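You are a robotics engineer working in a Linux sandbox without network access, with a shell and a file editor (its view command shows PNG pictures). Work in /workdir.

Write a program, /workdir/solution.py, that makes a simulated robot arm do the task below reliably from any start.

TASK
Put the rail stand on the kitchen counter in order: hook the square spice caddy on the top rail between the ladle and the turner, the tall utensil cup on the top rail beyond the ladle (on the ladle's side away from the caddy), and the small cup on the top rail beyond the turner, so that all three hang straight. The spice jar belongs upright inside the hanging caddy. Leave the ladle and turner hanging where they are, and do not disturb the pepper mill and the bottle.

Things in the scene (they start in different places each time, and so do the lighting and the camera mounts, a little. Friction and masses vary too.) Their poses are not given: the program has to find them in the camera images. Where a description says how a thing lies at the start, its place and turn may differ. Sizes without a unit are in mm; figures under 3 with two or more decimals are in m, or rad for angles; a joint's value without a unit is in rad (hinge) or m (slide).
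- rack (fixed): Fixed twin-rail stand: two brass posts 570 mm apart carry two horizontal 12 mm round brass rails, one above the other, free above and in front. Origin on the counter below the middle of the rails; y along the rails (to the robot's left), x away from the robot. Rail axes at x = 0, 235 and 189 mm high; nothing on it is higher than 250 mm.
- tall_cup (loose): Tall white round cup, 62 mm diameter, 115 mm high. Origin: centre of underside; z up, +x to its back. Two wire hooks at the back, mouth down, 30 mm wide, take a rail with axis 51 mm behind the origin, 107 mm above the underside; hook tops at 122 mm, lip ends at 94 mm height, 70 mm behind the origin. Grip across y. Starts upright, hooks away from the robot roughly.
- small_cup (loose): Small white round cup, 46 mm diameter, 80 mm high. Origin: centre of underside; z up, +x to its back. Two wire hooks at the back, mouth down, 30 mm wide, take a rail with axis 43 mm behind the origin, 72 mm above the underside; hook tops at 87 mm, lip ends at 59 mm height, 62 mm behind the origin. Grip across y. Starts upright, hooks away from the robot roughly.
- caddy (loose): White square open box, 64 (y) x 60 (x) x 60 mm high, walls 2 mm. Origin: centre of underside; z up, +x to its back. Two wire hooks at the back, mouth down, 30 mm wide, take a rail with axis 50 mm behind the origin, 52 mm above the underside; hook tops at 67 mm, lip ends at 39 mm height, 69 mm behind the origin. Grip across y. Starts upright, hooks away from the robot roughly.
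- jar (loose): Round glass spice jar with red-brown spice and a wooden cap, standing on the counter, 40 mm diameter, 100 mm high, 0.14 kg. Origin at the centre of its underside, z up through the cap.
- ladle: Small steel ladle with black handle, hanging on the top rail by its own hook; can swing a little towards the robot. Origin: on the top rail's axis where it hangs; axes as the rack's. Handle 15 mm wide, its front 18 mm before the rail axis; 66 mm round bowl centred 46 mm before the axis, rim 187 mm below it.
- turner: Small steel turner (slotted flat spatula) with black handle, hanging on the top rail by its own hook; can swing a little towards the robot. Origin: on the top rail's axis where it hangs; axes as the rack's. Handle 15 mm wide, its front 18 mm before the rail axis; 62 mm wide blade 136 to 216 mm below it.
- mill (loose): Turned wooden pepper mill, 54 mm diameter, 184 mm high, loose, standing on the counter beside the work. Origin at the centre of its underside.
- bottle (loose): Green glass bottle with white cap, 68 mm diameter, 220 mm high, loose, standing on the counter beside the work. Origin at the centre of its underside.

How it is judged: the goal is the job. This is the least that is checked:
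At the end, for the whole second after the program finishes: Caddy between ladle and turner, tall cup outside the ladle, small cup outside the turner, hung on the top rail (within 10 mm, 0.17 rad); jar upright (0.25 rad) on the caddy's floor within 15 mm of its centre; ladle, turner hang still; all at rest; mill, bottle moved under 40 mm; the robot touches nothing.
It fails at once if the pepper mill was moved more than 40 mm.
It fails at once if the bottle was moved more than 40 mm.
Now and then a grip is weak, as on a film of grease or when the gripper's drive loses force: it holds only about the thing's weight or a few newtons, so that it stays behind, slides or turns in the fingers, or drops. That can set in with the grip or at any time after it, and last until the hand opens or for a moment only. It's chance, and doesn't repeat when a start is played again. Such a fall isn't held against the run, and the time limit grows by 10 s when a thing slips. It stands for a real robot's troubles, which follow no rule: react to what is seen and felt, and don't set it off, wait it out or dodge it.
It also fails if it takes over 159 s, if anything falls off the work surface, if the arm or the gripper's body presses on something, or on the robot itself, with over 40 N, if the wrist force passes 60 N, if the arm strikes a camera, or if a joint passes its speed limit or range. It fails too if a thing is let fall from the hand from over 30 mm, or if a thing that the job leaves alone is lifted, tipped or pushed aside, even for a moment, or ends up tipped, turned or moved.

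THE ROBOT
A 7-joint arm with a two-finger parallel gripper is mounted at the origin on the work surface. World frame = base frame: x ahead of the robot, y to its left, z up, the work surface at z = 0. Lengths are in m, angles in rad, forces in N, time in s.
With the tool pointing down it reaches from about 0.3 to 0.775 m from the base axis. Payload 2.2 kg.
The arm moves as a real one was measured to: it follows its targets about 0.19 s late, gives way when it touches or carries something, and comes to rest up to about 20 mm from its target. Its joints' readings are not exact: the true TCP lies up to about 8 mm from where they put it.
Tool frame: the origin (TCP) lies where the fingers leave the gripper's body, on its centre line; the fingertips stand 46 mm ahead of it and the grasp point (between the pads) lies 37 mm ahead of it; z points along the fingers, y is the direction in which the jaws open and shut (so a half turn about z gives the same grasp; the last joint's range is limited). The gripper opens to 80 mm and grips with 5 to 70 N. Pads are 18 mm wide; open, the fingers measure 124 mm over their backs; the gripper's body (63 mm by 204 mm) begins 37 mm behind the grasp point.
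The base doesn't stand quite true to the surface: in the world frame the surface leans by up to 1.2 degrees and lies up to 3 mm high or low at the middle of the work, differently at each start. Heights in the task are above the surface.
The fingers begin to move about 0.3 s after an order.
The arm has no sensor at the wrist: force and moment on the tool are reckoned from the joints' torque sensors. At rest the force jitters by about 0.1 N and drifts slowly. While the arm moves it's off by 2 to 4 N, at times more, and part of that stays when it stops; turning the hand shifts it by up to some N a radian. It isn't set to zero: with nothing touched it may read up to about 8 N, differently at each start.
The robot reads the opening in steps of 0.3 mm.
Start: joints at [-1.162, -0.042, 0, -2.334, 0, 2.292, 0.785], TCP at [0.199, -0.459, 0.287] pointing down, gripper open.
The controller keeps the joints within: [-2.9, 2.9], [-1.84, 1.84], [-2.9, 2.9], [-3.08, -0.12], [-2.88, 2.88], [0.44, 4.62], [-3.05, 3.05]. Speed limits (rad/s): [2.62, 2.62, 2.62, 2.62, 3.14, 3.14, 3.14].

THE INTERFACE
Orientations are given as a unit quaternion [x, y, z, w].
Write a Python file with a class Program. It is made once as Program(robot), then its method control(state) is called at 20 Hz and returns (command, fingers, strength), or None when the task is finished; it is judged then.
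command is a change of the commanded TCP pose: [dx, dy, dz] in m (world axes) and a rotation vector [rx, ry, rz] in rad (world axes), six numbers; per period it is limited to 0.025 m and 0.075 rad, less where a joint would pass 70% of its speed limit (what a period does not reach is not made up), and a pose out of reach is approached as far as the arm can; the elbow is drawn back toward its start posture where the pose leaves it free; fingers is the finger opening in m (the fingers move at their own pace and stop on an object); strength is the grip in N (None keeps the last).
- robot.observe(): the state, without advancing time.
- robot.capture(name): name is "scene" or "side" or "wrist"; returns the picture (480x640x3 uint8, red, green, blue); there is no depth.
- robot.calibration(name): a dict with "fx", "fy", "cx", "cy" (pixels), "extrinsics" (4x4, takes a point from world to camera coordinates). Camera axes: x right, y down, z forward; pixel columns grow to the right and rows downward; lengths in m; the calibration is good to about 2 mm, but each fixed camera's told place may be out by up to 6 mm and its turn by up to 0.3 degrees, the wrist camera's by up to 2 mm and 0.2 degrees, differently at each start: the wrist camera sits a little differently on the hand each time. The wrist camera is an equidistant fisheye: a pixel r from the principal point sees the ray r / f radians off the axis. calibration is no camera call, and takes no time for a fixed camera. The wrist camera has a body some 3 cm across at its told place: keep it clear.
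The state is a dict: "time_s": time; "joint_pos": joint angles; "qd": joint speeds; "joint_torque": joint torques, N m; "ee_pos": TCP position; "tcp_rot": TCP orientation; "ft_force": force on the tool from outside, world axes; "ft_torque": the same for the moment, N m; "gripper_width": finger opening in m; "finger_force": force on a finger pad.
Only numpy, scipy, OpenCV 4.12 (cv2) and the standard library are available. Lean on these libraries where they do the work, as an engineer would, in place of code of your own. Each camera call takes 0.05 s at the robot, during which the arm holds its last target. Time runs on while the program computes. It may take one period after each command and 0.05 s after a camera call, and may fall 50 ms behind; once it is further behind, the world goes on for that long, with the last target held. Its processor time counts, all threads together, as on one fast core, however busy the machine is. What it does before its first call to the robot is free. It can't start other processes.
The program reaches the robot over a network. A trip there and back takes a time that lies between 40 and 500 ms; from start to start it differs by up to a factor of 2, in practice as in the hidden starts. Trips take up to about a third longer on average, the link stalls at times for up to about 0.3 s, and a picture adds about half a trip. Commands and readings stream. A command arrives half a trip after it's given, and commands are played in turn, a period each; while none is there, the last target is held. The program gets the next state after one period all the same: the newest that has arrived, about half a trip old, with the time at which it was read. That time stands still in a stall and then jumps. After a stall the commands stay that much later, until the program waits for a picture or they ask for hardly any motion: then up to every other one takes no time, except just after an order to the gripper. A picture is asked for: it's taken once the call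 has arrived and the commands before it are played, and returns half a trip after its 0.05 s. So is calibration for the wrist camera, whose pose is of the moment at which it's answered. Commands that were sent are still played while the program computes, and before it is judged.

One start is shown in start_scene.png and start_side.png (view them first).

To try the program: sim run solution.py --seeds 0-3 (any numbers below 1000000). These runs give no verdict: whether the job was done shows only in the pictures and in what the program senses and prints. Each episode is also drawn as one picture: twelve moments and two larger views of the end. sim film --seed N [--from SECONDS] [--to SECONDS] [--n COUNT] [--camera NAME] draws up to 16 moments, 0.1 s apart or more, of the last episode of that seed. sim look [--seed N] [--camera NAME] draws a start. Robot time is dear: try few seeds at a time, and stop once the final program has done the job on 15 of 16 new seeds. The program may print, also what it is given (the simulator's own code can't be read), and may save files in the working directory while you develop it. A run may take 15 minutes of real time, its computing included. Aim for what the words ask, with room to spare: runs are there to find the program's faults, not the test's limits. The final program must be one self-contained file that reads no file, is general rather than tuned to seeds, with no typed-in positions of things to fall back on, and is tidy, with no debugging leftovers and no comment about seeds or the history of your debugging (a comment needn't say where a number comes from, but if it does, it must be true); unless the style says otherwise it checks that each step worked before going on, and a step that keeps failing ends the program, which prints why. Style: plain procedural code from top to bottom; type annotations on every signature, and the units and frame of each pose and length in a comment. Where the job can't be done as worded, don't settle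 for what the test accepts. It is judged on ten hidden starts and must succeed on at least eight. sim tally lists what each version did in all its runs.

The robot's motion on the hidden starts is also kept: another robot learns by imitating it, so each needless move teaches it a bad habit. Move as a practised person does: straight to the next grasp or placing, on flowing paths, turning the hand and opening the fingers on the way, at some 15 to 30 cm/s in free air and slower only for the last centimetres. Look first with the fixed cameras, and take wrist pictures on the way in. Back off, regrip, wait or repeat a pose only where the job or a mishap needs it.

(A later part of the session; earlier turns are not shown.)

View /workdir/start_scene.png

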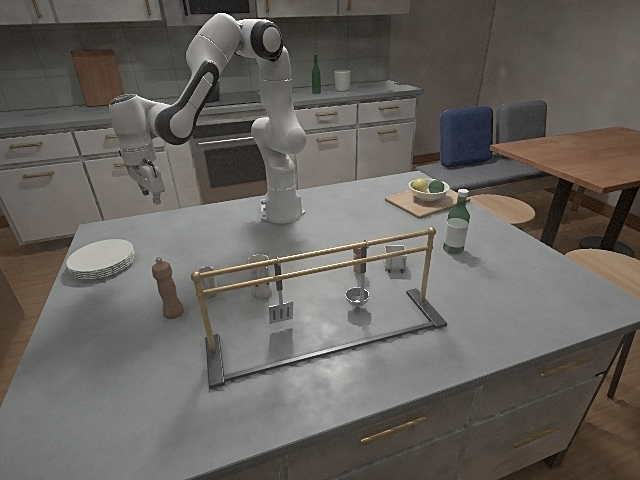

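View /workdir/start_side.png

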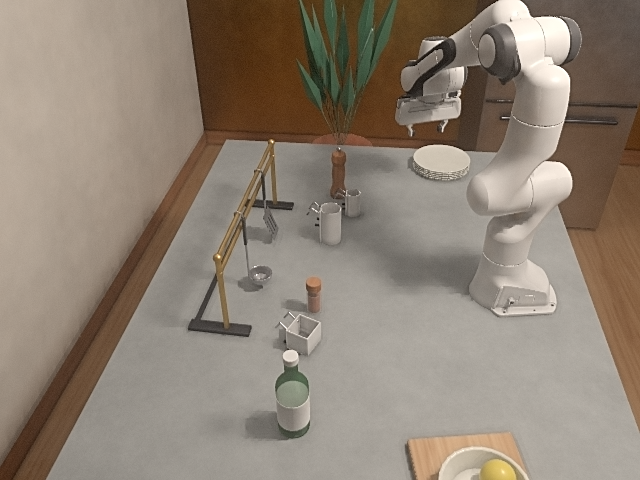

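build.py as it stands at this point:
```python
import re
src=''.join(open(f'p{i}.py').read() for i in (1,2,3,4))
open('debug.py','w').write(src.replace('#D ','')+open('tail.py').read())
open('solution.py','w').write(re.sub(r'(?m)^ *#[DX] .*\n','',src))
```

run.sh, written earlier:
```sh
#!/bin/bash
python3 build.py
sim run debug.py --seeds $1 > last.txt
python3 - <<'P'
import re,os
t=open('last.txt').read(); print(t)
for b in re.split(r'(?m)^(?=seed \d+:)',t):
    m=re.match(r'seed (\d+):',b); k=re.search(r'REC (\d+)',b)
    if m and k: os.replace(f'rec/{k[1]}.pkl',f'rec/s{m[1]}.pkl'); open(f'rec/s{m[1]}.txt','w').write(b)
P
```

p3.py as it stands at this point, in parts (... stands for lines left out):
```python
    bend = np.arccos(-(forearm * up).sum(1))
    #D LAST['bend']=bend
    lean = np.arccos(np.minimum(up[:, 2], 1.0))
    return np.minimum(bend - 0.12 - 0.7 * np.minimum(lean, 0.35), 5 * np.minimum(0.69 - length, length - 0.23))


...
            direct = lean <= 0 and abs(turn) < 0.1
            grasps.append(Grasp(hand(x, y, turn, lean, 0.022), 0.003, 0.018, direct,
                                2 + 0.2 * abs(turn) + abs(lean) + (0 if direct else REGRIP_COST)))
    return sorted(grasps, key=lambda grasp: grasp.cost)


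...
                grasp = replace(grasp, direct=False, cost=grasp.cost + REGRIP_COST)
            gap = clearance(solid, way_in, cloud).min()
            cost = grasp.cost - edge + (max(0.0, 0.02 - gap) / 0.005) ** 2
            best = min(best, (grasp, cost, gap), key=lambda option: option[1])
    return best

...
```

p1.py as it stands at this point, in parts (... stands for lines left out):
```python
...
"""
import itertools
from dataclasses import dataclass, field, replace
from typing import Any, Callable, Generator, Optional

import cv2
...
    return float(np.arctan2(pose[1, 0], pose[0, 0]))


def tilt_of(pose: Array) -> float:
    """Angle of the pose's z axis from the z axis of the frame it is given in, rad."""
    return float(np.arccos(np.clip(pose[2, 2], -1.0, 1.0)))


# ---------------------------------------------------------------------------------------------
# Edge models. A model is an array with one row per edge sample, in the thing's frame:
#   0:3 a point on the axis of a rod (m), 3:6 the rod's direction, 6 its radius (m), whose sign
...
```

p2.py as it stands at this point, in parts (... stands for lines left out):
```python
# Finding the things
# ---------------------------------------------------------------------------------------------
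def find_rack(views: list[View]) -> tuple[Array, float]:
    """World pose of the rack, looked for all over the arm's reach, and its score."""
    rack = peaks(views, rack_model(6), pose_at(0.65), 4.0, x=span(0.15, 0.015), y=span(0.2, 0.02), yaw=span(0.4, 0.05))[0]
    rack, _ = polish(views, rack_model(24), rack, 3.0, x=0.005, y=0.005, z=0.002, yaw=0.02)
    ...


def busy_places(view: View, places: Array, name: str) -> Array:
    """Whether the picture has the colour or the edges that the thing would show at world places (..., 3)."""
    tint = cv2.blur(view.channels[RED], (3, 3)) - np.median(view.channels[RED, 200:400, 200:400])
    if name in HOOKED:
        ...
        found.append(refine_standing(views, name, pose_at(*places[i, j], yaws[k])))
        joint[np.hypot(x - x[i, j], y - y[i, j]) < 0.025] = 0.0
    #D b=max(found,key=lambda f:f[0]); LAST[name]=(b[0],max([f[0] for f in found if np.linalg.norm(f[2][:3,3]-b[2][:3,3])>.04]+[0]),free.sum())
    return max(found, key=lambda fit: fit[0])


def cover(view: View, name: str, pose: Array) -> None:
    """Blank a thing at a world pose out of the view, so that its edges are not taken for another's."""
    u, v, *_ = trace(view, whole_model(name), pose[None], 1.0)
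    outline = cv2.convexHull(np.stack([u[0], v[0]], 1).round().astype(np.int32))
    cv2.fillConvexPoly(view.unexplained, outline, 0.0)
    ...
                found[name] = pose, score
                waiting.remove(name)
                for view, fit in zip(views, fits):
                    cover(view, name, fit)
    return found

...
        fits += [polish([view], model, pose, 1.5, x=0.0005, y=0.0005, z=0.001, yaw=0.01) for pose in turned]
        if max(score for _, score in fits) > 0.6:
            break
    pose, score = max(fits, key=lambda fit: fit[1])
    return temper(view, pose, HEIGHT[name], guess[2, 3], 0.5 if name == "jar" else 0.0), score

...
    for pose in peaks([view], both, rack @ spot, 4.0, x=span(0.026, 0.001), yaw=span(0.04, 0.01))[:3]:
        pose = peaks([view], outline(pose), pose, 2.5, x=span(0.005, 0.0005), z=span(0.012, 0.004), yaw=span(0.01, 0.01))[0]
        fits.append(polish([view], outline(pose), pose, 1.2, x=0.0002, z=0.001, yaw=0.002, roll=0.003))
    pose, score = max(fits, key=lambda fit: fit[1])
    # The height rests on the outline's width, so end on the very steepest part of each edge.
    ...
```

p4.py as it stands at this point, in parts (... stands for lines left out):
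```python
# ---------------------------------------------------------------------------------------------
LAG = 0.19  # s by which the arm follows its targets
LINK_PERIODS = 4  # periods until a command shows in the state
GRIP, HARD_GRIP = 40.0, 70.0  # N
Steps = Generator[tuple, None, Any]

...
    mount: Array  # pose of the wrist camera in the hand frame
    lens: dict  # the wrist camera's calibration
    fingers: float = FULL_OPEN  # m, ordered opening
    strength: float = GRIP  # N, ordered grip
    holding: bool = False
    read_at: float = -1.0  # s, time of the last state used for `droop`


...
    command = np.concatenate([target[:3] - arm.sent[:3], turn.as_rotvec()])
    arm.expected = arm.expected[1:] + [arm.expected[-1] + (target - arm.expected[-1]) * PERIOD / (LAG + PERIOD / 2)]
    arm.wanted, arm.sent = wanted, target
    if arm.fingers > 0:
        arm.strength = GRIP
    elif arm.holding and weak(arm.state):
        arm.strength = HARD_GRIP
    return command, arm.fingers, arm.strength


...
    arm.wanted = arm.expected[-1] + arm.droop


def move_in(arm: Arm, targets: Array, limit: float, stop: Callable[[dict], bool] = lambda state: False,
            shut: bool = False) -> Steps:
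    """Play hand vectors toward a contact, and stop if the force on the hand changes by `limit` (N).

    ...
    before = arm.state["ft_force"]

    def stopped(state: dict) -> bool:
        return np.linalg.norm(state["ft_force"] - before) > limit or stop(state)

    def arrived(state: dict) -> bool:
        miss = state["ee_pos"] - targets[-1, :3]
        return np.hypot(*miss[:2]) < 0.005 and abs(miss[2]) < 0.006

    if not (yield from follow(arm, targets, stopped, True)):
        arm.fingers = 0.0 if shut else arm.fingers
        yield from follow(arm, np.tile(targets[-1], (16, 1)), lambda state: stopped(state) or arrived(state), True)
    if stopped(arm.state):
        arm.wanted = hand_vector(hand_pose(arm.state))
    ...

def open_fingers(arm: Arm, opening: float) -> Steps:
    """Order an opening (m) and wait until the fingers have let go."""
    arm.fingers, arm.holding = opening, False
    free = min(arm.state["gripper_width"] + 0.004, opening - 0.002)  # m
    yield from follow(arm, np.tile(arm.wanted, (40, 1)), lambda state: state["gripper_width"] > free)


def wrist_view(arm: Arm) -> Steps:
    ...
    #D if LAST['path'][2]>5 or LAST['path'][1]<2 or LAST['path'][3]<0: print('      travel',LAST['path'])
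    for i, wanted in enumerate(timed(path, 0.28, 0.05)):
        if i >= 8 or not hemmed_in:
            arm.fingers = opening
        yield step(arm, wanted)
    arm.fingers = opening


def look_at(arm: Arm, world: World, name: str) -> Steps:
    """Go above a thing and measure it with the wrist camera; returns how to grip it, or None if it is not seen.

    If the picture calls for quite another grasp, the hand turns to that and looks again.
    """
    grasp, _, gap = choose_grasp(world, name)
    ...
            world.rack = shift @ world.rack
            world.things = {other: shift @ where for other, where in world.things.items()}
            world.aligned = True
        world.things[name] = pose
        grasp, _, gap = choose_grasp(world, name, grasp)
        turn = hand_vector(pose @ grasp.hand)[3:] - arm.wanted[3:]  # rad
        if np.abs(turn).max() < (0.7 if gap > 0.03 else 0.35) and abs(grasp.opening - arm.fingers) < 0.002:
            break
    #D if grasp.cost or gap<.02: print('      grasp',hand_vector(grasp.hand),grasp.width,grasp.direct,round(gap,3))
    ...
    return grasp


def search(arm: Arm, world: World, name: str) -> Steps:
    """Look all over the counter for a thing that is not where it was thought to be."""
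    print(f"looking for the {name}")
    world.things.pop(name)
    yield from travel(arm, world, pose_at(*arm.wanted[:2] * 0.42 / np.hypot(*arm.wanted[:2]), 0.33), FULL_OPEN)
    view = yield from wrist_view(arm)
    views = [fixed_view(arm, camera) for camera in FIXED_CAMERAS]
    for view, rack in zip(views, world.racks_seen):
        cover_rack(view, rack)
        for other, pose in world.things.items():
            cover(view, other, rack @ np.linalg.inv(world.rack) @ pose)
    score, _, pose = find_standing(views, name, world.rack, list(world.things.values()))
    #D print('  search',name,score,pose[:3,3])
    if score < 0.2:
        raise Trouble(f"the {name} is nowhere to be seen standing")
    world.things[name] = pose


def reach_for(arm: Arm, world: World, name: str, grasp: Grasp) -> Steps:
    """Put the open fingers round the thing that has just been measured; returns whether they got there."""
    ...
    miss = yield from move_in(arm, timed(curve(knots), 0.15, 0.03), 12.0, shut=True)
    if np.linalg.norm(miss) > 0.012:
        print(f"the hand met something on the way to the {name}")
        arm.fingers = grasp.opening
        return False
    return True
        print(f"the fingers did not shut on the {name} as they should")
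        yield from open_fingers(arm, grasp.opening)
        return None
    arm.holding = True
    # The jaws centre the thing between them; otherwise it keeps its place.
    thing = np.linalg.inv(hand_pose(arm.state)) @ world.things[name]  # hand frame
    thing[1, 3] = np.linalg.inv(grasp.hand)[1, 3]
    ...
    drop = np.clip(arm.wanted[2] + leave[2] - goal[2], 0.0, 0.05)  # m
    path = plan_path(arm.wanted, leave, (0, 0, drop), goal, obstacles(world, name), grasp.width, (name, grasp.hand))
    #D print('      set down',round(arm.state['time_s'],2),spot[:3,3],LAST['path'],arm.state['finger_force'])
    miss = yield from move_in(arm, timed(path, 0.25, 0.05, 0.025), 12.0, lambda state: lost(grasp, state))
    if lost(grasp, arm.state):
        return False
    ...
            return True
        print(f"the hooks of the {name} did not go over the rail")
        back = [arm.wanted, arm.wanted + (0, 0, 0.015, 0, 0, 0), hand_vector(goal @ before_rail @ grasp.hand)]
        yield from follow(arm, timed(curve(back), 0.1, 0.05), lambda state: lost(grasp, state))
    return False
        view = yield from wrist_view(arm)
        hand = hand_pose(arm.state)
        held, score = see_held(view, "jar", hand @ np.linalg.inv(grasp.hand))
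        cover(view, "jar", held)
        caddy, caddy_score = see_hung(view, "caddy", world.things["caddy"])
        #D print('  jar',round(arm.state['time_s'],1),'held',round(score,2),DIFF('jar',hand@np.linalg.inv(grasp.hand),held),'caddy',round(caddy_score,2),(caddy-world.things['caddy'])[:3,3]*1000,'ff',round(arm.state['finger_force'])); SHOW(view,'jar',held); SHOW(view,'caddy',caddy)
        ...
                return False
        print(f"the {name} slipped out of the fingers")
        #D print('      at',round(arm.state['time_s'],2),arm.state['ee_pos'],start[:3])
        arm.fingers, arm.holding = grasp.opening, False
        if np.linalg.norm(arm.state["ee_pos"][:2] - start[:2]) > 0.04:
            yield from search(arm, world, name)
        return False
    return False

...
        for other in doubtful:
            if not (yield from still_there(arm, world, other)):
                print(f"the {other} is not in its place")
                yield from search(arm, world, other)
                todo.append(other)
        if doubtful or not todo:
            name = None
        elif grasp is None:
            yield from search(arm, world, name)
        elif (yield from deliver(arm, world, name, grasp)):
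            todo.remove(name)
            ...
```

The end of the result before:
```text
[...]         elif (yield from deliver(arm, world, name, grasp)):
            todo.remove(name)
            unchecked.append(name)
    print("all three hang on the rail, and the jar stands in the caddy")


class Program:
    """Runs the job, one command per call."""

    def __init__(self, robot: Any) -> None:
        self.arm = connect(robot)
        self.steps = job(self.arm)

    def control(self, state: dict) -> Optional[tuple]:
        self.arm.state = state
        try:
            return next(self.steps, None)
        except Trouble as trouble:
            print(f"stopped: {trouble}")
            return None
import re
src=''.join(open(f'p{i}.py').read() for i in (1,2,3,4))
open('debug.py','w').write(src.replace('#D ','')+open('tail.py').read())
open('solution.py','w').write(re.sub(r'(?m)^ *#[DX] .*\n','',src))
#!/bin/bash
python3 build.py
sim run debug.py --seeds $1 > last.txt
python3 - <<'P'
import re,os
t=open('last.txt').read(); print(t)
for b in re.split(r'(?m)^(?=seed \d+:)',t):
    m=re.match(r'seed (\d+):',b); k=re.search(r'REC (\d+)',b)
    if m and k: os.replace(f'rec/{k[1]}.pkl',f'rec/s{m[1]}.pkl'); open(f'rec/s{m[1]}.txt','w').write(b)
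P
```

```bash
cd /workdir && export OMP_NUM_THREADS=1 OPENBLAS_NUM_THREADS=1 && sed -i 's/bend - 0.12 - 0.7 \* np.minimum(lean, 0.35)/bend - np.minimum(lean, 0.35)/' p3.py && python3 build.py && cat dev.py tail.py && ls && cat > pl.py <<'E'
from dev import *
import pickle,time
res=pickle.load(open('res.pkl','rb'))
for k,(rack,ly,ty,poses) in res.items():
    poses={n:(p[0] if isinstance(p,tuple) else p) for n,p in poses.items()}
    w=World(rack,ly,ty,dict(poses),[rack,rack])
    todo=list(GRASPS); at=np.array([.2,-.46,.29]); out=[]
    while todo:
        n=choose_next(w,todo,at); g,c,gap=choose_grasp(w,n)
        v=hand_vector(g.hand)
        out.append(f"{n[:5]} r{np.hypot(*w.things[n][:2,3]):.2f}"+(f" [y{v[3]:.1f} l{v[4]:.2f} w{g.width*1000:.0f} {'' if g.direct else 'REGRIP'} gap{gap*1000:.0f}]" if g.cost or gap<.015 else ''))
        todo.remove(n); w.things[n]=goal_pose(w,n,rack); at=w.things[n][:3,3]
    print(k,' | '.join(out))
E
python3 pl.py
```

```text
import pickle,numpy as np,cv2,time,os
np.set_printoptions(precision=3,suppress=True,linewidth=200)
LAST={}
src=''.join(open(f).read() for f in ['p1.py','p2.py','p3.py','p4.py'] if os.path.exists(f)).replace('#D ','')
exec(src)
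def load(k):
    d=pickle.load(open(f'data/s{k}.pkl','rb'))
    V=[make_view(d[n],d[n+'_cal'],np.linalg.inv(d[n+'_cal']['extrinsics']),False) for n in ['scene','side']]
    W=[make_view(w[0],w[1],np.linalg.inv(w[1]['extrinsics']),True) for w in d['wr']]
    return d,V,W
def big(im,s): return cv2.resize(np.ascontiguousarray(im[...,::-1]),None,fx=s,fy=s,interpolation=cv2.INTER_CUBIC)
def draw(im,s,view,model,pose,col=(0,0,255),normals=False):
    u,v,a,b,seen=trace(view,model,pose[None],0.5)
    for uu,vv,aa,bb in zip(u[seen],v[seen],a[seen],b[seen]):
        p=(int((uu+.5)*s),int((vv+.5)*s)); cv2.circle(im,p,1,col,-1)
        if normals: cv2.line(im,p,(int(p[0]+6*aa),int(p[1]+6*bb)),(255,0,0))

import pickle, os
np.set_printoptions(precision=2,suppress=True,linewidth=200)
LAST={}; REC={'log':[],'pics':[],'show':[]}
def SHOW(view,name,pose,rack=None): REC['show'].append((len(REC['pics'])-1,view.camera,name,pose,rack))
class Proxy:
    def __init__(s,r): s.r=r
    def observe(s): return s.r.observe()
    def calibration(s,n):
        c=s.r.calibration(n); REC[n]=c; return c
    def capture(s,n):
        im=s.r.capture(n); REC['pics'].append((n,im,s.r.observe())); return im
Inner=Program
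class Program(Inner):
    def __init__(s,r): Inner.__init__(s,Proxy(r))
    def control(s,st):
        try: c=Inner.control(s,st)
        except Exception:
            import traceback; print(traceback.format_exc()); c=None
        REC['log'].append((st,s.arm.wanted,s.arm.sent,s.arm.fingers))
        if c is None:
            key=int(abs(REC['scene']['extrinsics'][0,3])*1e7)
            pickle.dump(REC,open(f'/workdir/rec/{key}.pkl','wb')); print('REC',key)
        return c

def DIFF(n,g,p):
    D=np.linalg.inv(g@pose_at(z=HEIGHT[n]))@p@pose_at(z=HEIGHT[n])
    return np.r_[D[:3,3],Rotation.from_matrix(D[:3,:3]).as_euler('ZYX')[:2]].round(4)*1000
build.py
coarse.py
data
debug.py
dev.py
grab.py
last.txt
lg.py
m1.png
m2.png
p1.py
p2.py
p3.py
p4.py
pics
plot.py
rail.py
rec
reg.py
res.pkl
run.sh
sh2.py
show.py
solution.py
start_scene.png
start_side.png
still.py
t.py
t2.py
tail.py
0 tall_ r0.51 | small r0.53 | caddy r0.45 | jar r0.43
1 caddy r0.50 | jar r0.42 | tall_ r0.54 | small r0.60 [y5.9 l-0.50 w46 REGRIP gap20]
2 small r0.52 | caddy r0.59 [y0.0 l0.00 w64  gap14] | jar r0.50 | tall_ r0.51 [y6.3 l-0.25 w62  gap29]
3 tall_ r0.48 | caddy r0.58 [y0.0 l0.00 w3  gap17] | small r0.45 | jar r0.50
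4 small r0.51 | caddy r0.55 | jar r0.45 | tall_ r0.68 [y-0.4 l0.00 w62  gap27]
5 caddy r0.49 | tall_ r0.53 | jar r0.58 | small r0.53
6 small r0.67 [y0.8 l0.00 w3 REGRIP gap18] | caddy r0.54 | tall_ r0.53 | jar r0.42
7 caddy r0.51 | tall_ r0.48 | jar r0.54 | small r0.54 [y0.4 l0.00 w46  gap21]
8 tall_ r0.43 | caddy r0.53 | small r0.43 | jar r0.44
9 tall_ r0.47 | caddy r0.43 | jar r0.57 | small r0.49
10 small r0.50 | tall_ r0.52 | caddy r0.53 | jar r0.47
11 tall_ r0.51 | caddy r0.50 | small r0.48 | jar r0.56
12 small r0.57 | tall_ r0.52 | caddy r0.44 | jar r0.62
13 caddy r0.45 [y0.0 l0.00 w3  gap19] | tall_ r0.56 | jar r0.48 | small r0.57
14 caddy r0.43 | small r0.46 | tall_ r0.53 | jar r0.67 [y-0.8 l0.00 w40  gap34]
15 small r0.45 | caddy r0.60 [y0.0 l0.00 w3  gap30] | jar r0.49 [y0.4 l0.00 w40  gap26] | tall_ r0.60
16 tall_ r0.45 | small r0.56 [y0.4 l-0.25 w46  gap46] | caddy r0.44 | jar r0.47 [y0.4 l0.00 w40  gap21]
17 tall_ r0.49 | small r0.50 [y-3.9 l0.00 w3 REGRIP gap11] | caddy r0.51 | jar r0.42 [y3.5 l0.00 w40  gap21]
18 caddy r0.48 [y0.0 l0.00 w3  gap20] | jar r0.51 | tall_ r0.49 | small r0.48
19 small r0.52 | caddy r0.55 | tall_ r0.52 | jar r0.52
20 small r0.43 | tall_ r0.54 | caddy r0.47 | jar r0.65 [y-0.8 l0.00 w40  gap21]
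21 caddy r0.52 | small r0.56 | tall_ r0.59 | jar r0.51
22 tall_ r0.53 | caddy r0.54 | jar r0.47 [y2.7 l0.00 w40  gap18] | small r0.42
23 tall_ r0.45 | caddy r0.52 | jar r0.48 | small r0.46
```

View /workdir/start_scene.png

View /workdir/start_side.png

```bash
cd /workdir && cat rec/s106.txt; cat coarse.py
```

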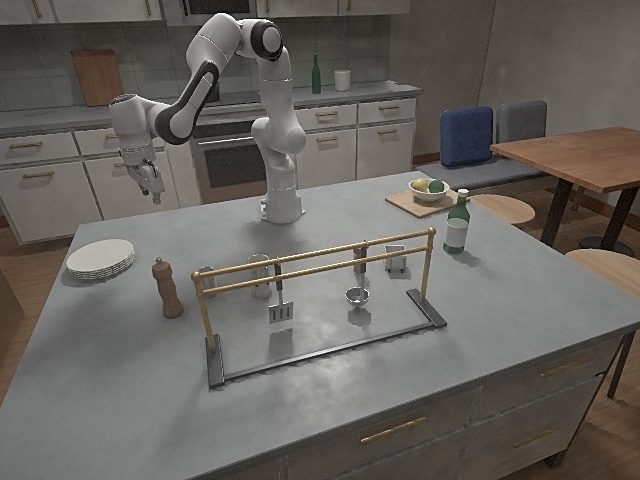

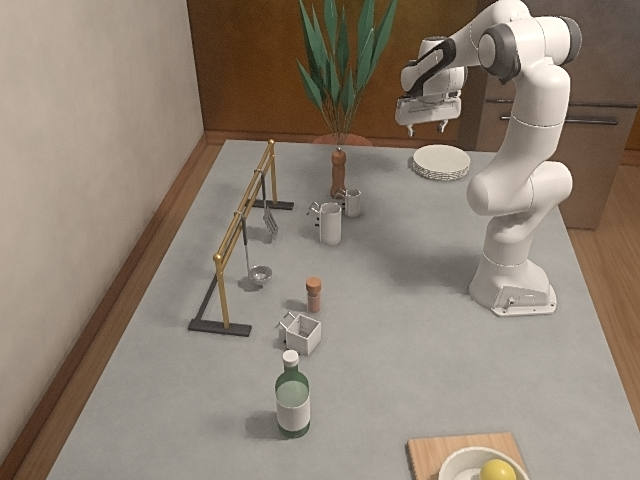

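```text
seed 106: ran (63.14 s, 4.47 s of it while the program computed)
  peaks (forces smoothed over 0.04 s; joint_speed as a share of its limit): {'wrist_N': 26.95, 'joint_speed': 0.7}
  printed:
      look small_cup 5.6 0.74 [ 5.75 -0.8  -1.82] [557.  -7.   3.] -0.36 -0.32
          grasp [-0.02 -0.01  0.1   0.39 -0.5   0.  ] 0.046 True 0.021
          in 6.97 miss [-3.53 -2.85  0.48] dF [1.73 0.14 0.73]
          gripped 7.67 0.0445 40 [ 1.1  -1.78 -1.05]
          held scores [0.75, 0.64, 0.56]
      hang small_cup 10.1 held 0.75 [ -1.3  -1.6  -1.8  45.9 -50.6] rail 0.57 [-4.79  2.09 -8.54] -4.9 y -0.2 ff 40
          in 11.18 miss [-1.34 21.62  8.89] dF [-17.81   2.59  18.8 ]
          travel [255.  -4.   0.]
      look tall_cup 13.8 0.55 [-3.94 -7.16 -2.52] [ 457. -332.   -3.] 0.42 0.5
      check ['small_cup'] [0.13]
      still there small_cup 0.3101962407430013 [-13.87  21.73   0.07]
    the small_cup is not in its place
    looking for the small_cup
      search small_cup 0.2719423532047692 [ 0.62  0.05 -0.  ]
      look small_cup 22.7 0.17 [ 21.11 -10.37  -8.04] [638.  41. -10.] -1.02 2.24
    looking for the small_cup
      search small_cup 0.27428059222943646 [ 0.62  0.05 -0.  ]
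      look small_cup 31.2 0.16 [ 21.14 -10.17  -8.25] [638.  41. -10.] -1.02 2.24
    looking for the small_cup
      search small_cup 0.27661795773926906 [ 0.62  0.05 -0.  ]
      look small_cup 39.9 0.16 [21.34 -9.95 -7.86] [638.  41.  -9.] -1.02 2.24
    looking for the small_cup
      search small_cup 0.2754689165774514 [ 0.62  0.05 -0.  ]
      look small_cup 48.6 0.16 [21.15 -9.31 -8.48] [638.  41. -10.] -1.02 2.24
    looking for the small_cup
      search small_cup 0.2718916155397892 [ 0.62  0.05 -0.  ]
      look small_cup 57.0 0.16 [ 21.24 -10.16  -7.94] [638.  41.  -9.] -1.02 2.24
    looking for the small_cup
      search small_cup 0.27629316300153733 [ 0.62  0.05 -0.  ]
    stopped: the small_cup is not in its place after 6 attempts
    REC 1684205
from dev import *
import sys
out=[];res={}
for k in range(24):
    d,V,W=load(k);t=time.process_time()
    rack,s=find_rack(V); t1=time.process_time()-t
    racks = [polish([view], rack_model(24), rack, 1.5, x=0.003, y=0.003, yaw=0.005, roll=0.005)[0] for view in V]
    l,tu,su=find_utensils(V,racks)
    for v,r in zip(V,racks): cover_rack(v,r)
    F=find_things(V,['bottle','mill','tall_cup','jar','small_cup','caddy'],rack);P={n:F[n][0] for n in F}
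    print(k,'t %.1f'%(time.process_time()-t),' | '.join('%s %.3f %.3f %.2f s%.2f/%.2f'%(n[:4],*P[n][:2,3],yaw_of(P[n]),*LAST[n][:2]) for n in F)); res[k]=(rack,l,tu,P)
    ims=[]
    for v,n in zip(V,['scene','side']):
        im=big(d[n],2)
        for (n2,p),c in zip(P.items(),[(0,0,255),(255,0,0),(0,255,0),(0,0,255),(255,0,255),(255,128,0)]):
            draw(im,2,v,np.vstack([whole_model(n2)]+([hook_model(n2)] if n2 in HOOKED else [])),p,c)
        ims.append(im)
    out.append(ims[1][240:880,460:780])
pickle.dump(res,open('res.pkl','wb'))
cv2.imwrite(f'm1.png',np.vstack([np.hstack(out[6*r:6*r+6]) for r in range(2)]))
cv2.imwrite(f'm2.png',np.vstack([np.hstack(out[6*r:6*r+6]) for r in range(2,4)]))
```

```bash
cd /workdir && export OMP_NUM_THREADS=1 OPENBLAS_NUM_THREADS=1 && mkdir -p bak && cp p?.py bak/ && python3 - <<'E'
def sub(f,*pairs):
    s=open(f).read()
    for a,b in pairs:
        assert a in s,(f,a)
        s=s.replace(a,b)
    open(f,'w').write(s)
sub('p1.py',
('from typing import','from functools import partial\nfrom operator import itemgetter\nfrom typing import'),
('''def tilt_of(pose: Array) -> float:
    """Angle of the pose's z axis from the z axis of the frame it is given in, rad."""
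    return float(np.arccos(np.clip(pose[2, 2], -1.0, 1.0)))


''',''))
sub('p2.py',
('key=lambda fit: fit[1]','key=itemgetter(1)'),('key=lambda fit: fit[0]','key=itemgetter(0)'),
('looked for all over the arm\'s reach','looked for all over the counter ahead of the robot'),
('''    """Whether the picture has the colour or the edges that the thing would show at world places (..., 3)."""''',
'''    """Whether the picture has the colour or the edges that the thing would show at world places (..., 3), in m.

    Returns 2 where it has, 0 where it has not, and 1 where the place is hidden.
    """'''),
('''def cover(view: View, name: str, pose: Array) -> None:
    """Blank a thing at a world pose out of the view, so that its edges are not taken for another's."""
    u, v, *_ = trace(view, whole_model(name), pose[None], 1.0)''','''def cover(view: View, model: Array, pose: Array) -> None:
    """Blank a model at a world pose out of the view, so that its edges are not taken for another's."""
    u, v, *_ = trace(view, model, pose[None], 1.0)'''),
('cover(view, name, fit)','cover(view, whole_model(name), fit)'))
sub('p3.py',('key=lambda option: option[1]','key=itemgetter(1)'),
('sorted(grasps, key=lambda grasp: grasp.cost)','sorted(grasps, key=attrgetter("cost"))'))
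sub('p1.py',('import itemgetter','import attrgetter, itemgetter'))
sub('p4.py',
('GRIP, HARD_GRIP = 40.0, 70.0  # N','GRIP = 40.0  # N'),
('''    strength: float = GRIP  # N, ordered grip
    holding: bool = False
''',''),
('''    if arm.fingers > 0:
        arm.strength = GRIP
    elif arm.holding and weak(arm.state):
        arm.strength = HARD_GRIP
    return command, arm.fingers, arm.strength''','    return command, arm.fingers, GRIP'),
('stop: Callable[[dict], bool] = lambda state: False,\n            shut','stop: Optional[Callable[[dict], bool]] = None,\n            shut'),
('> limit or stop(state)','> limit or (stop is not None and stop(state))'),
('''    def arrived(state: dict) -> bool:
        miss = state["ee_pos"] - targets[-1, :3]
        return np.hypot(*miss[:2]) < 0.005 and abs(miss[2]) < 0.006
''','''    def ended(state: dict) -> bool:
        miss = state["ee_pos"] - targets[-1, :3]  # m, world axes
        return stopped(state) or (np.hypot(*miss[:2]) < 0.005 and abs(miss[2]) < 0.006)
'''),
('lambda state: stopped(state) or arrived(state)','ended'),
('''    arm.fingers, arm.holding = opening, False
    free = min(arm.state["gripper_width"] + 0.004, opening - 0.002)  # m
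    yield from follow(arm, np.tile(arm.wanted, (40, 1)), lambda state: state["gripper_width"] > free)
''','''    arm.fingers = opening
    free = min(arm.state["gripper_width"] + 0.004, opening - 0.002)  # m
    for _ in range(40):
        if arm.state["gripper_width"] > free:
            return
        yield step(arm, arm.wanted)
    raise Trouble("the fingers do not open")
'''),
('    arm.holding = True\n',''),
('arm.fingers, arm.holding = grasp.opening, False','arm.fingers = grasp.opening'),
('lambda state: lost(grasp, state)','partial(lost, grasp)'),
('''def search(arm: Arm, world: World, name: str) -> Steps:
    """Look all over the counter for a thing that is not where it was thought to be."""
    print(f"looking for the {name}")
    world.things.pop(name)
    yield from travel(arm, world, pose_at(*arm.wanted[:2] * 0.42 / np.hypot(*arm.wanted[:2]), 0.33), FULL_OPEN)
    view = yield from wrist_view(arm)
''','''def search(arm: Arm, world: World, name: str, empty: list[Array]) -> Steps:
    """Lift the hand out of the cameras' way and look all over the counter for a thing that has gone missing.

    `empty` holds world poses where it is known not to be.
    """
    print(f"looking for the {name}")
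    del world.things[name]
    aside = pose_at(*arm.wanted[:2] * 0.42 / np.hypot(*arm.wanted[:2]), 0.33)  # world frame
    yield from travel(arm, world, aside, FULL_OPEN)
'''),
('''        for other, pose in world.things.items():
            cover(view, other, rack @ np.linalg.inv(world.rack) @ pose)
    score, _, pose = find_standing(views, name, world.rack, list(world.things.values()))''',
'''        cover(view, BOWL, rack @ pose_at(y=world.ladle_y, z=TOP_RAIL))
        for other, pose in world.things.items():
            cover(view, whole_model(other), rack @ np.linalg.inv(world.rack) @ pose)
    score, _, pose = find_standing(views, name, world.rack, [*world.things.values(), *empty])'''),
('    world.things[name] = pose\n\n\ndef reach_for','    world.things[name] = pose_at(*pose[:2, 3], 0.0, yaw_of(pose))\n\n\ndef reach_for'),
('cover(view, "jar", held)','cover(view, whole_model("jar"), held)'),
('''            yield from search(arm, world, name)
        return False''','''            yield from search(arm, world, name, [])
        return False'''),
('yield from search(arm, world, other)','yield from search(arm, world, other, [])'),
('''        elif grasp is None:
            yield from search(arm, world, name)''','''        elif grasp is None:
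            yield from search(arm, world, name, [world.things[name]])'''),
)
E
grep -n lambda p?.py; python3 build.py; (python3 coarse.py > coarse.txt; python3 - <<'E'
print(open('coarse.txt').read())
E
) 
```

```bash
cd /workdir && ./run.sh 106,103 | grep -v "gripped\|REC\|printed\|drawn"
```

```text
p2.py:103:    #D b=max(found,key=lambda f:f[0]); LAST[name]=(b[0],max([f[0] for f in found if np.linalg.norm(f[2][:3,3]-b[2][:3,3])>.04]+[0]),free.sum())
p2.py:203:            height = max(heights, key=lambda h: (RAIL_RADIUS - side * x) / (z - h))
0 t 4.3 bott 0.523 0.478 0.00 s0.49/0.00 | mill 0.509 -0.463 0.00 s0.52/0.00 | jar 0.413 -0.132 0.00 s0.48/0.00 | tall 0.506 0.033 -0.18 s0.30/0.19 | smal 0.523 -0.088 0.30 s0.34/0.19 | cadd 0.393 0.220 -1.00 s0.32/0.17
1 t 3.0 bott 0.537 -0.457 0.00 s0.62/0.00 | mill 0.546 0.463 0.00 s0.60/0.00 | tall 0.509 0.173 -0.36 s0.48/0.22 | smal 0.467 -0.383 0.48 s0.52/0.23 | cadd 0.505 0.007 -0.13 s0.40/0.22 | jar 0.424 -0.001 0.00 s0.30/0.10
2 t 3.2 bott 0.538 -0.447 0.00 s0.41/0.00 | mill 0.500 0.455 0.00 s0.61/0.00 | tall 0.500 -0.075 0.90 s0.39/0.16 | smal 0.399 -0.330 -0.72 s0.36/0.18 | cadd 0.536 0.239 0.09 s0.48/0.17 | jar 0.478 0.153 0.00 s0.33/0.14
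3 t 3.9 bott 0.515 -0.487 0.00 s0.54/0.00 | mill 0.442 0.499 0.00 s0.44/0.00 | tall 0.345 -0.338 -0.78 s0.44/0.00 | jar 0.371 0.335 0.00 s0.44/0.00 | cadd 0.548 -0.187 -0.90 s0.38/0.17 | smal 0.442 0.104 0.72 s0.36/0.18
4 t 4.0 bott 0.562 0.498 0.00 s0.43/0.00 | mill 0.543 -0.441 0.00 s0.48/0.00 | smal 0.434 -0.267 0.06 s0.45/0.23 | cadd 0.515 -0.192 0.41 s0.41/0.22 | tall 0.559 0.392 0.48 s0.32/0.19 | jar 0.455 -0.012 0.00 s0.35/0.12
5 t 2.8 bott 0.538 0.463 0.00 s0.42/0.00 | mill 0.499 -0.477 0.00 s0.48/0.00 | tall 0.522 0.063 0.12 s0.43/0.21 | jar 0.438 0.386 0.00 s0.45/0.00 | smal 0.503 -0.155 0.24 s0.44/0.25 | cadd 0.381 -0.313 0.18 s0.48/0.15
6 t 5.0 bott 0.525 0.488 0.00 s0.45/0.00 | mill 0.523 -0.448 0.00 s0.60/0.00 | tall 0.397 0.349 -0.36 s0.53/0.15 | jar 0.414 0.085 0.00 s0.47/0.00 | smal 0.554 -0.374 0.18 s0.28/0.23 | cadd 0.501 -0.199 -0.16 s0.29/0.21
7 t 3.9 bott 0.539 -0.469 0.00 s0.50/0.00 | mill 0.531 0.409 0.00 s0.37/0.00 | tall 0.467 0.098 0.90 s0.44/0.22 | jar 0.380 -0.379 0.00 s0.41/0.00 | cadd 0.501 -0.113 0.00 s0.44/0.17 | smal 0.458 0.295 -0.48 s0.35/0.17
8 t 2.5 bott 0.506 -0.484 0.00 s0.40/0.00 | mill 0.465 0.431 0.00 s0.44/0.00 | tall 0.430 0.035 -0.48 s0.38/0.17 | jar 0.359 -0.255 0.00 s0.39/0.08 | cadd 0.449 0.272 0.18 s0.37/0.20 | smal 0.421 -0.099 -0.18 s0.31/0.16
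9 t 4.5 bott 0.505 0.471 0.00 s0.37/0.00 | mill 0.470 -0.458 0.00 s0.52/0.00 | jar 0.529 -0.224 0.00 s0.36/0.00 | tall 0.473 0.042 -0.54 s0.35/0.22 | smal 0.485 -0.101 0.48 s0.30/0.25 | cadd 0.335 0.276 -0.47 s0.31/0.16
10 t 4.0 bott 0.478 -0.490 0.00 s0.43/0.00 | mill 0.444 0.465 0.00 s0.37/0.00 | tall 0.483 0.206 -0.78 s0.43/0.19 | jar 0.374 -0.285 0.00 s0.45/0.00 | smal 0.497 -0.088 0.00 s0.44/0.19 | cadd 0.526 0.039 -0.43 s0.31/0.17
11 t 4.7 bott 0.513 -0.510 0.00 s0.42/0.00 | mill 0.530 0.474 0.00 s0.55/0.00 | tall 0.478 -0.184 -0.36 s0.41/0.15 | jar 0.403 -0.383 0.00 s0.55/0.00 | smal 0.455 0.142 0.00 s0.28/0.16 | cadd 0.376 0.331 1.00 s0.31/0.15
12 t 2.6 bott 0.431 -0.413 0.00 s0.56/0.00 | mill 0.578 0.477 0.00 s0.63/0.00 | tall 0.441 0.271 0.30 s0.51/0.22 | jar 0.560 -0.264 0.00 s0.36/0.29 | smal 0.566 0.068 -0.24 s0.45/0.20 | cadd 0.413 -0.139 0.40 s0.43/0.19
13 t 3.7 bott 0.508 0.511 0.00 s0.52/0.00 | mill 0.412 -0.440 0.00 s0.58/0.00 | tall 0.523 0.203 0.42 s0.45/0.18 | jar 0.424 -0.217 0.00 s0.37/0.00 | smal 0.408 0.396 0.12 s0.40/0.20 | cadd 0.440 -0.108 -0.71 s0.23/0.17
14 t 3.4 bott 0.534 0.455 0.00 s0.42/0.00 | mill 0.574 -0.473 0.00 s0.46/0.00 | tall 0.467 -0.247 0.12 s0.50/0.18 | smal 0.436 0.136 0.18 s0.49/0.20 | cadd 0.417 -0.092 -0.02 s0.42/0.18 | jar 0.573 0.357 0.00 s0.16/0.05
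15 t 5.3 bott 0.484 0.448 0.00 s0.45/0.00 | mill 0.526 -0.452 0.00 s0.44/0.00 | tall 0.519 -0.304 0.24 s0.36/0.20 | smal 0.443 -0.064 0.36 s0.47/0.30 | jar 0.453 0.178 0.00 s0.36/0.00 | cadd 0.509 0.313 0.25 s0.35/0.16
16 t 3.3 bott 0.478 0.459 0.00 s0.44/0.00 | mill 0.505 -0.460 0.00 s0.67/0.00 | tall 0.411 -0.200 0.36 s0.38/0.17 | jar 0.459 0.082 0.00 s0.40/0.18 | smal 0.497 -0.257 -0.06 s0.50/0.18 | cadd 0.381 0.213 0.45 s0.36/0.17
17 t 3.8 bott 0.514 -0.479 0.00 s0.58/0.00 | mill 0.483 0.496 0.00 s0.49/0.00 | tall 0.416 -0.251 0.06 s0.45/0.27 | jar 0.413 0.094 0.00 s0.42/0.00 | smal 0.493 -0.096 0.78 s0.55/0.31 | cadd 0.423 0.290 -0.29 s0.31/0.18
18 t 5.4 bott 0.460 0.506 0.00 s0.45/0.00 | mill 0.449 -0.483 0.00 s0.53/0.00 | tall 0.315 -0.374 -0.36 s0.40/0.17 | jar 0.507 0.059 0.00 s0.44/0.00 | smal 0.420 0.232 0.78 s0.52/0.18 | cadd 0.479 -0.051 -0.48 s0.29/0.16
19 t 4.6 bott 0.448 0.468 0.00 s0.46/0.00 | mill 0.551 -0.429 0.00 s0.56/0.00 | tall 0.520 0.016 -0.12 s0.50/0.15 | smal 0.367 -0.370 0.12 s0.57/0.19 | jar 0.433 0.280 0.00 s0.34/0.00 | cadd 0.529 -0.147 -0.27 s0.32/0.17
20 t 5.9 bott 0.463 0.442 0.00 s0.47/0.00 | mill 0.557 -0.439 0.00 s0.50/0.00 | tall 0.536 0.033 0.24 s0.46/0.18 | smal 0.415 -0.125 0.42 s0.41/0.21 | jar 0.545 -0.345 0.00 s0.31/0.15 | cadd 0.382 0.267 -0.30 s0.26/0.13
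21 t 4.7 bott 0.468 0.461 0.00 s0.47/0.00 | mill 0.481 -0.499 0.00 s0.42/0.00 | tall 0.458 -0.373 -0.42 s0.41/0.22 | jar 0.391 0.322 0.00 s0.45/0.00 | smal 0.534 0.170 -0.48 s0.36/0.24 | cadd 0.482 -0.195 -0.50 s0.32/0.18
22 t 4.1 bott 0.531 -0.458 0.00 s0.54/0.00 | mill 0.534 0.482 0.00 s0.44/0.00 | smal 0.415 0.084 -0.06 s0.41/0.24 | cadd 0.428 0.334 0.37 s0.51/0.22 | tall 0.431 -0.313 -0.18 s0.35/0.17 | jar 0.470 0.002 0.00 s0.29/0.08
23 t 5.6 bott 0.506 -0.495 0.00 s0.56/0.00 | tall 0.418 -0.173 -0.18 s0.41/0.16 | jar 0.449 0.172 0.00 s0.39/0.21 | mill 0.525 0.459 0.00 s0.34/0.00 | smal 0.397 0.232 0.90 s0.35/0.18 | cadd 0.440 -0.282 -0.82 s0.28/0.16
```

```text
seed 106: ran (41.83 s, 3.3 s of it while the program computed)
  peaks (forces smoothed over 0.04 s; joint_speed as a share of its limit): {'wrist_N': 7.52, 'joint_speed': 0.35}
      look small_cup 5.8 0.75 [ 3.03 -3.82 -0.41] [554. -10.  -0.] -0.36 -0.31
          grasp [-0.   -0.02  0.1   0.    0.    0.  ] 0.003 True 0.011
          in 6.96 miss [-3.83  0.6   4.25] dF [ 0.16 -2.18 -2.77]
          carry [373.  11.   2. 455.]
          held scores [0.61, 0.56, 0.49]
      hang small_cup 9.9 held 0.61 [  0.6  -0.4   3.4 -50.    0. ] rail 0.65 [-6.54  0.02 -0.11] -0.1 y -0.2 ff 38
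          in 11.07 miss [-3.23  1.46  5.99] dF [ 0.77 -1.31  1.82]
          travel [250.  -4.   2. 547.]
      look tall_cup 13.7 0.72 [-3.05 -3.91 -2.83] [ 455. -332.   -3.] 0.42 0.51
      check ['small_cup'] [0.36]
          in 15.03 miss [1.3  1.71 5.21] dF [ 2.34  0.5  -2.21]
      hang tall_cup 19.1 held 0.72 [  1.   -0.8   0.8  -7.4 -17.1] rail 0.75 [ 8.93  0.24 -1.63] -1.7 y 0.19 ff 40
          in 20.29 miss [-2.49 -1.53  5.55] dF [-3.01  0.88  4.65]
      look caddy 23.2 0.65 [3.19 5.12 7.49] [497. 375.   7.] -0.3 -0.25
          grasp [-0.   -0.03  0.07  0.    0.    0.  ] 0.003 True 0.009
      check ['tall_cup'] [0.44]
          in 24.6 miss [-3.27 -1.7   4.56] dF [-1.31 -0.52  0.75]
          carry [576.   9.   0. 526.]
          held scores [0.65, 0.62, 0.58]
      hang caddy 28.6 held 0.65 [ -0.7  -0.3   1.2 -15.6 -19.4] rail 0.77 [-4.67  0.03  0.25] -1.5 y -0.01 ff 40
          in 29.77 miss [-0.77  1.47  5.54] dF [0.18 2.42 2.15]
      look jar 32.3 0.5 [-1.34  1.56 -1.24] [ 471. -168.   -1.] 0.0 0.0
      check ['caddy'] [0.47]
          in 33.73 miss [-1.95  1.22  4.52] dF [1.54 1.66 0.34]
          held scores [0.58, 0.39, 0.43]
      jar 37.0 held 0.58 [-0.5 -0.9 -1.7  0.   0. ] caddy 0.48 [ 0.72 -0.03  6.78] ff 40
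          in 38.37 miss [ 2.   -0.65  5.19] dF [ 1.41  0.09 -2.69]
      check ['tall_cup', 'small_cup', 'caddy', 'jar'] [0.43 0.3  0.31 0.47]
    all three hang on the rail, and the jar stands in the caddy
seed 103: ran (45.05 s, 3.65 s of it while the program computed)
  peaks (forces smoothed over 0.04 s; joint_speed as a share of its limit): {'wrist_N': 4.23, 'joint_speed': 0.36}
      look tall_cup 5.5 0.75 [ 3.13 -3.48 -2.36] [ 504. -166.   -2.] 0.0 -0.01
          in 6.83 miss [-4.48  0.4   3.77] dF [ 0.91 -0.04 -0.09]
      hang tall_cup 10.0 held 0.69 [ 1.2 -1.7  1.1 27.1 -9. ] rail 0.65 [ 3.    0.68 -1.9 ] -1.9 y 0.19 ff 40
          in 11.16 miss [-3.48 -1.35  5.85] dF [ 1.6  -0.25  2.21]
      look small_cup 13.7 0.76 [ 3.62  3.03 -3.66] [485.   5.  -4.] -0.48 -0.43
      check ['tall_cup'] [0.44]
          in 15.07 miss [-3.97 -1.13  5.44] dF [-0.54  0.09 -0.72]
          held scores [0.59, 0.54, 0.35]
      hang small_cup 18.8 held 0.59 [ 1.2 -1.2  2.9 54.8  1.2] rail 0.62 [-7.86 -0.97  1.38] -0.5 y -0.19 ff 40
          in 19.92 miss [-1.94  1.52  4.69] dF [2.07 0.27 0.78]
      look caddy 22.8 0.44 [ 4.47 -0.48  2.86] [ 408. -385.    3.] 0.8 -0.73
      look caddy 25.4 0.8 [-4.23 -0.51 -5.49] [ 404. -386.   -3.] -0.73 -0.71
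      check ['small_cup'] [0.37]
          in 27.02 miss [-3.13  3.72  0.49] dF [-0.23  2.16  1.1 ]
          held scores [0.69, 0.63, 0.67]
      hang caddy 30.3 held 0.69 [-0.1 -0.9  0.5 -9.2 -3.7] rail 0.77 [ 3.38  0.56 -2.17] -2.7 y -0.01 ff 40
          in 31.55 miss [-1.98  0.87  4.43] dF [2.03 1.29 1.65]
      look jar 34.9 0.49 [ 2.84  3.88 -4.09] [378. 194.  -4.] 0.0 0.0
      check ['caddy'] [0.38]
          in 36.4 miss [-2.92 -3.96  2.11] dF [-0.55  1.66  0.72]
      jar 40.1 held 0.42 [ 0.8 -0.2  2.5 -0.   0. ] caddy 0.48 [-0.69 -2.15  5.58] ff 40
          in 41.56 miss [1.95 0.3  3.96] dF [ 0.55 -1.91 -0.56]
      check ['tall_cup', 'small_cup', 'caddy', 'jar'] [0.49 0.36 0.29 0.4 ]
    all three hang on the rail, and the jar stands in the caddy
2 run
```

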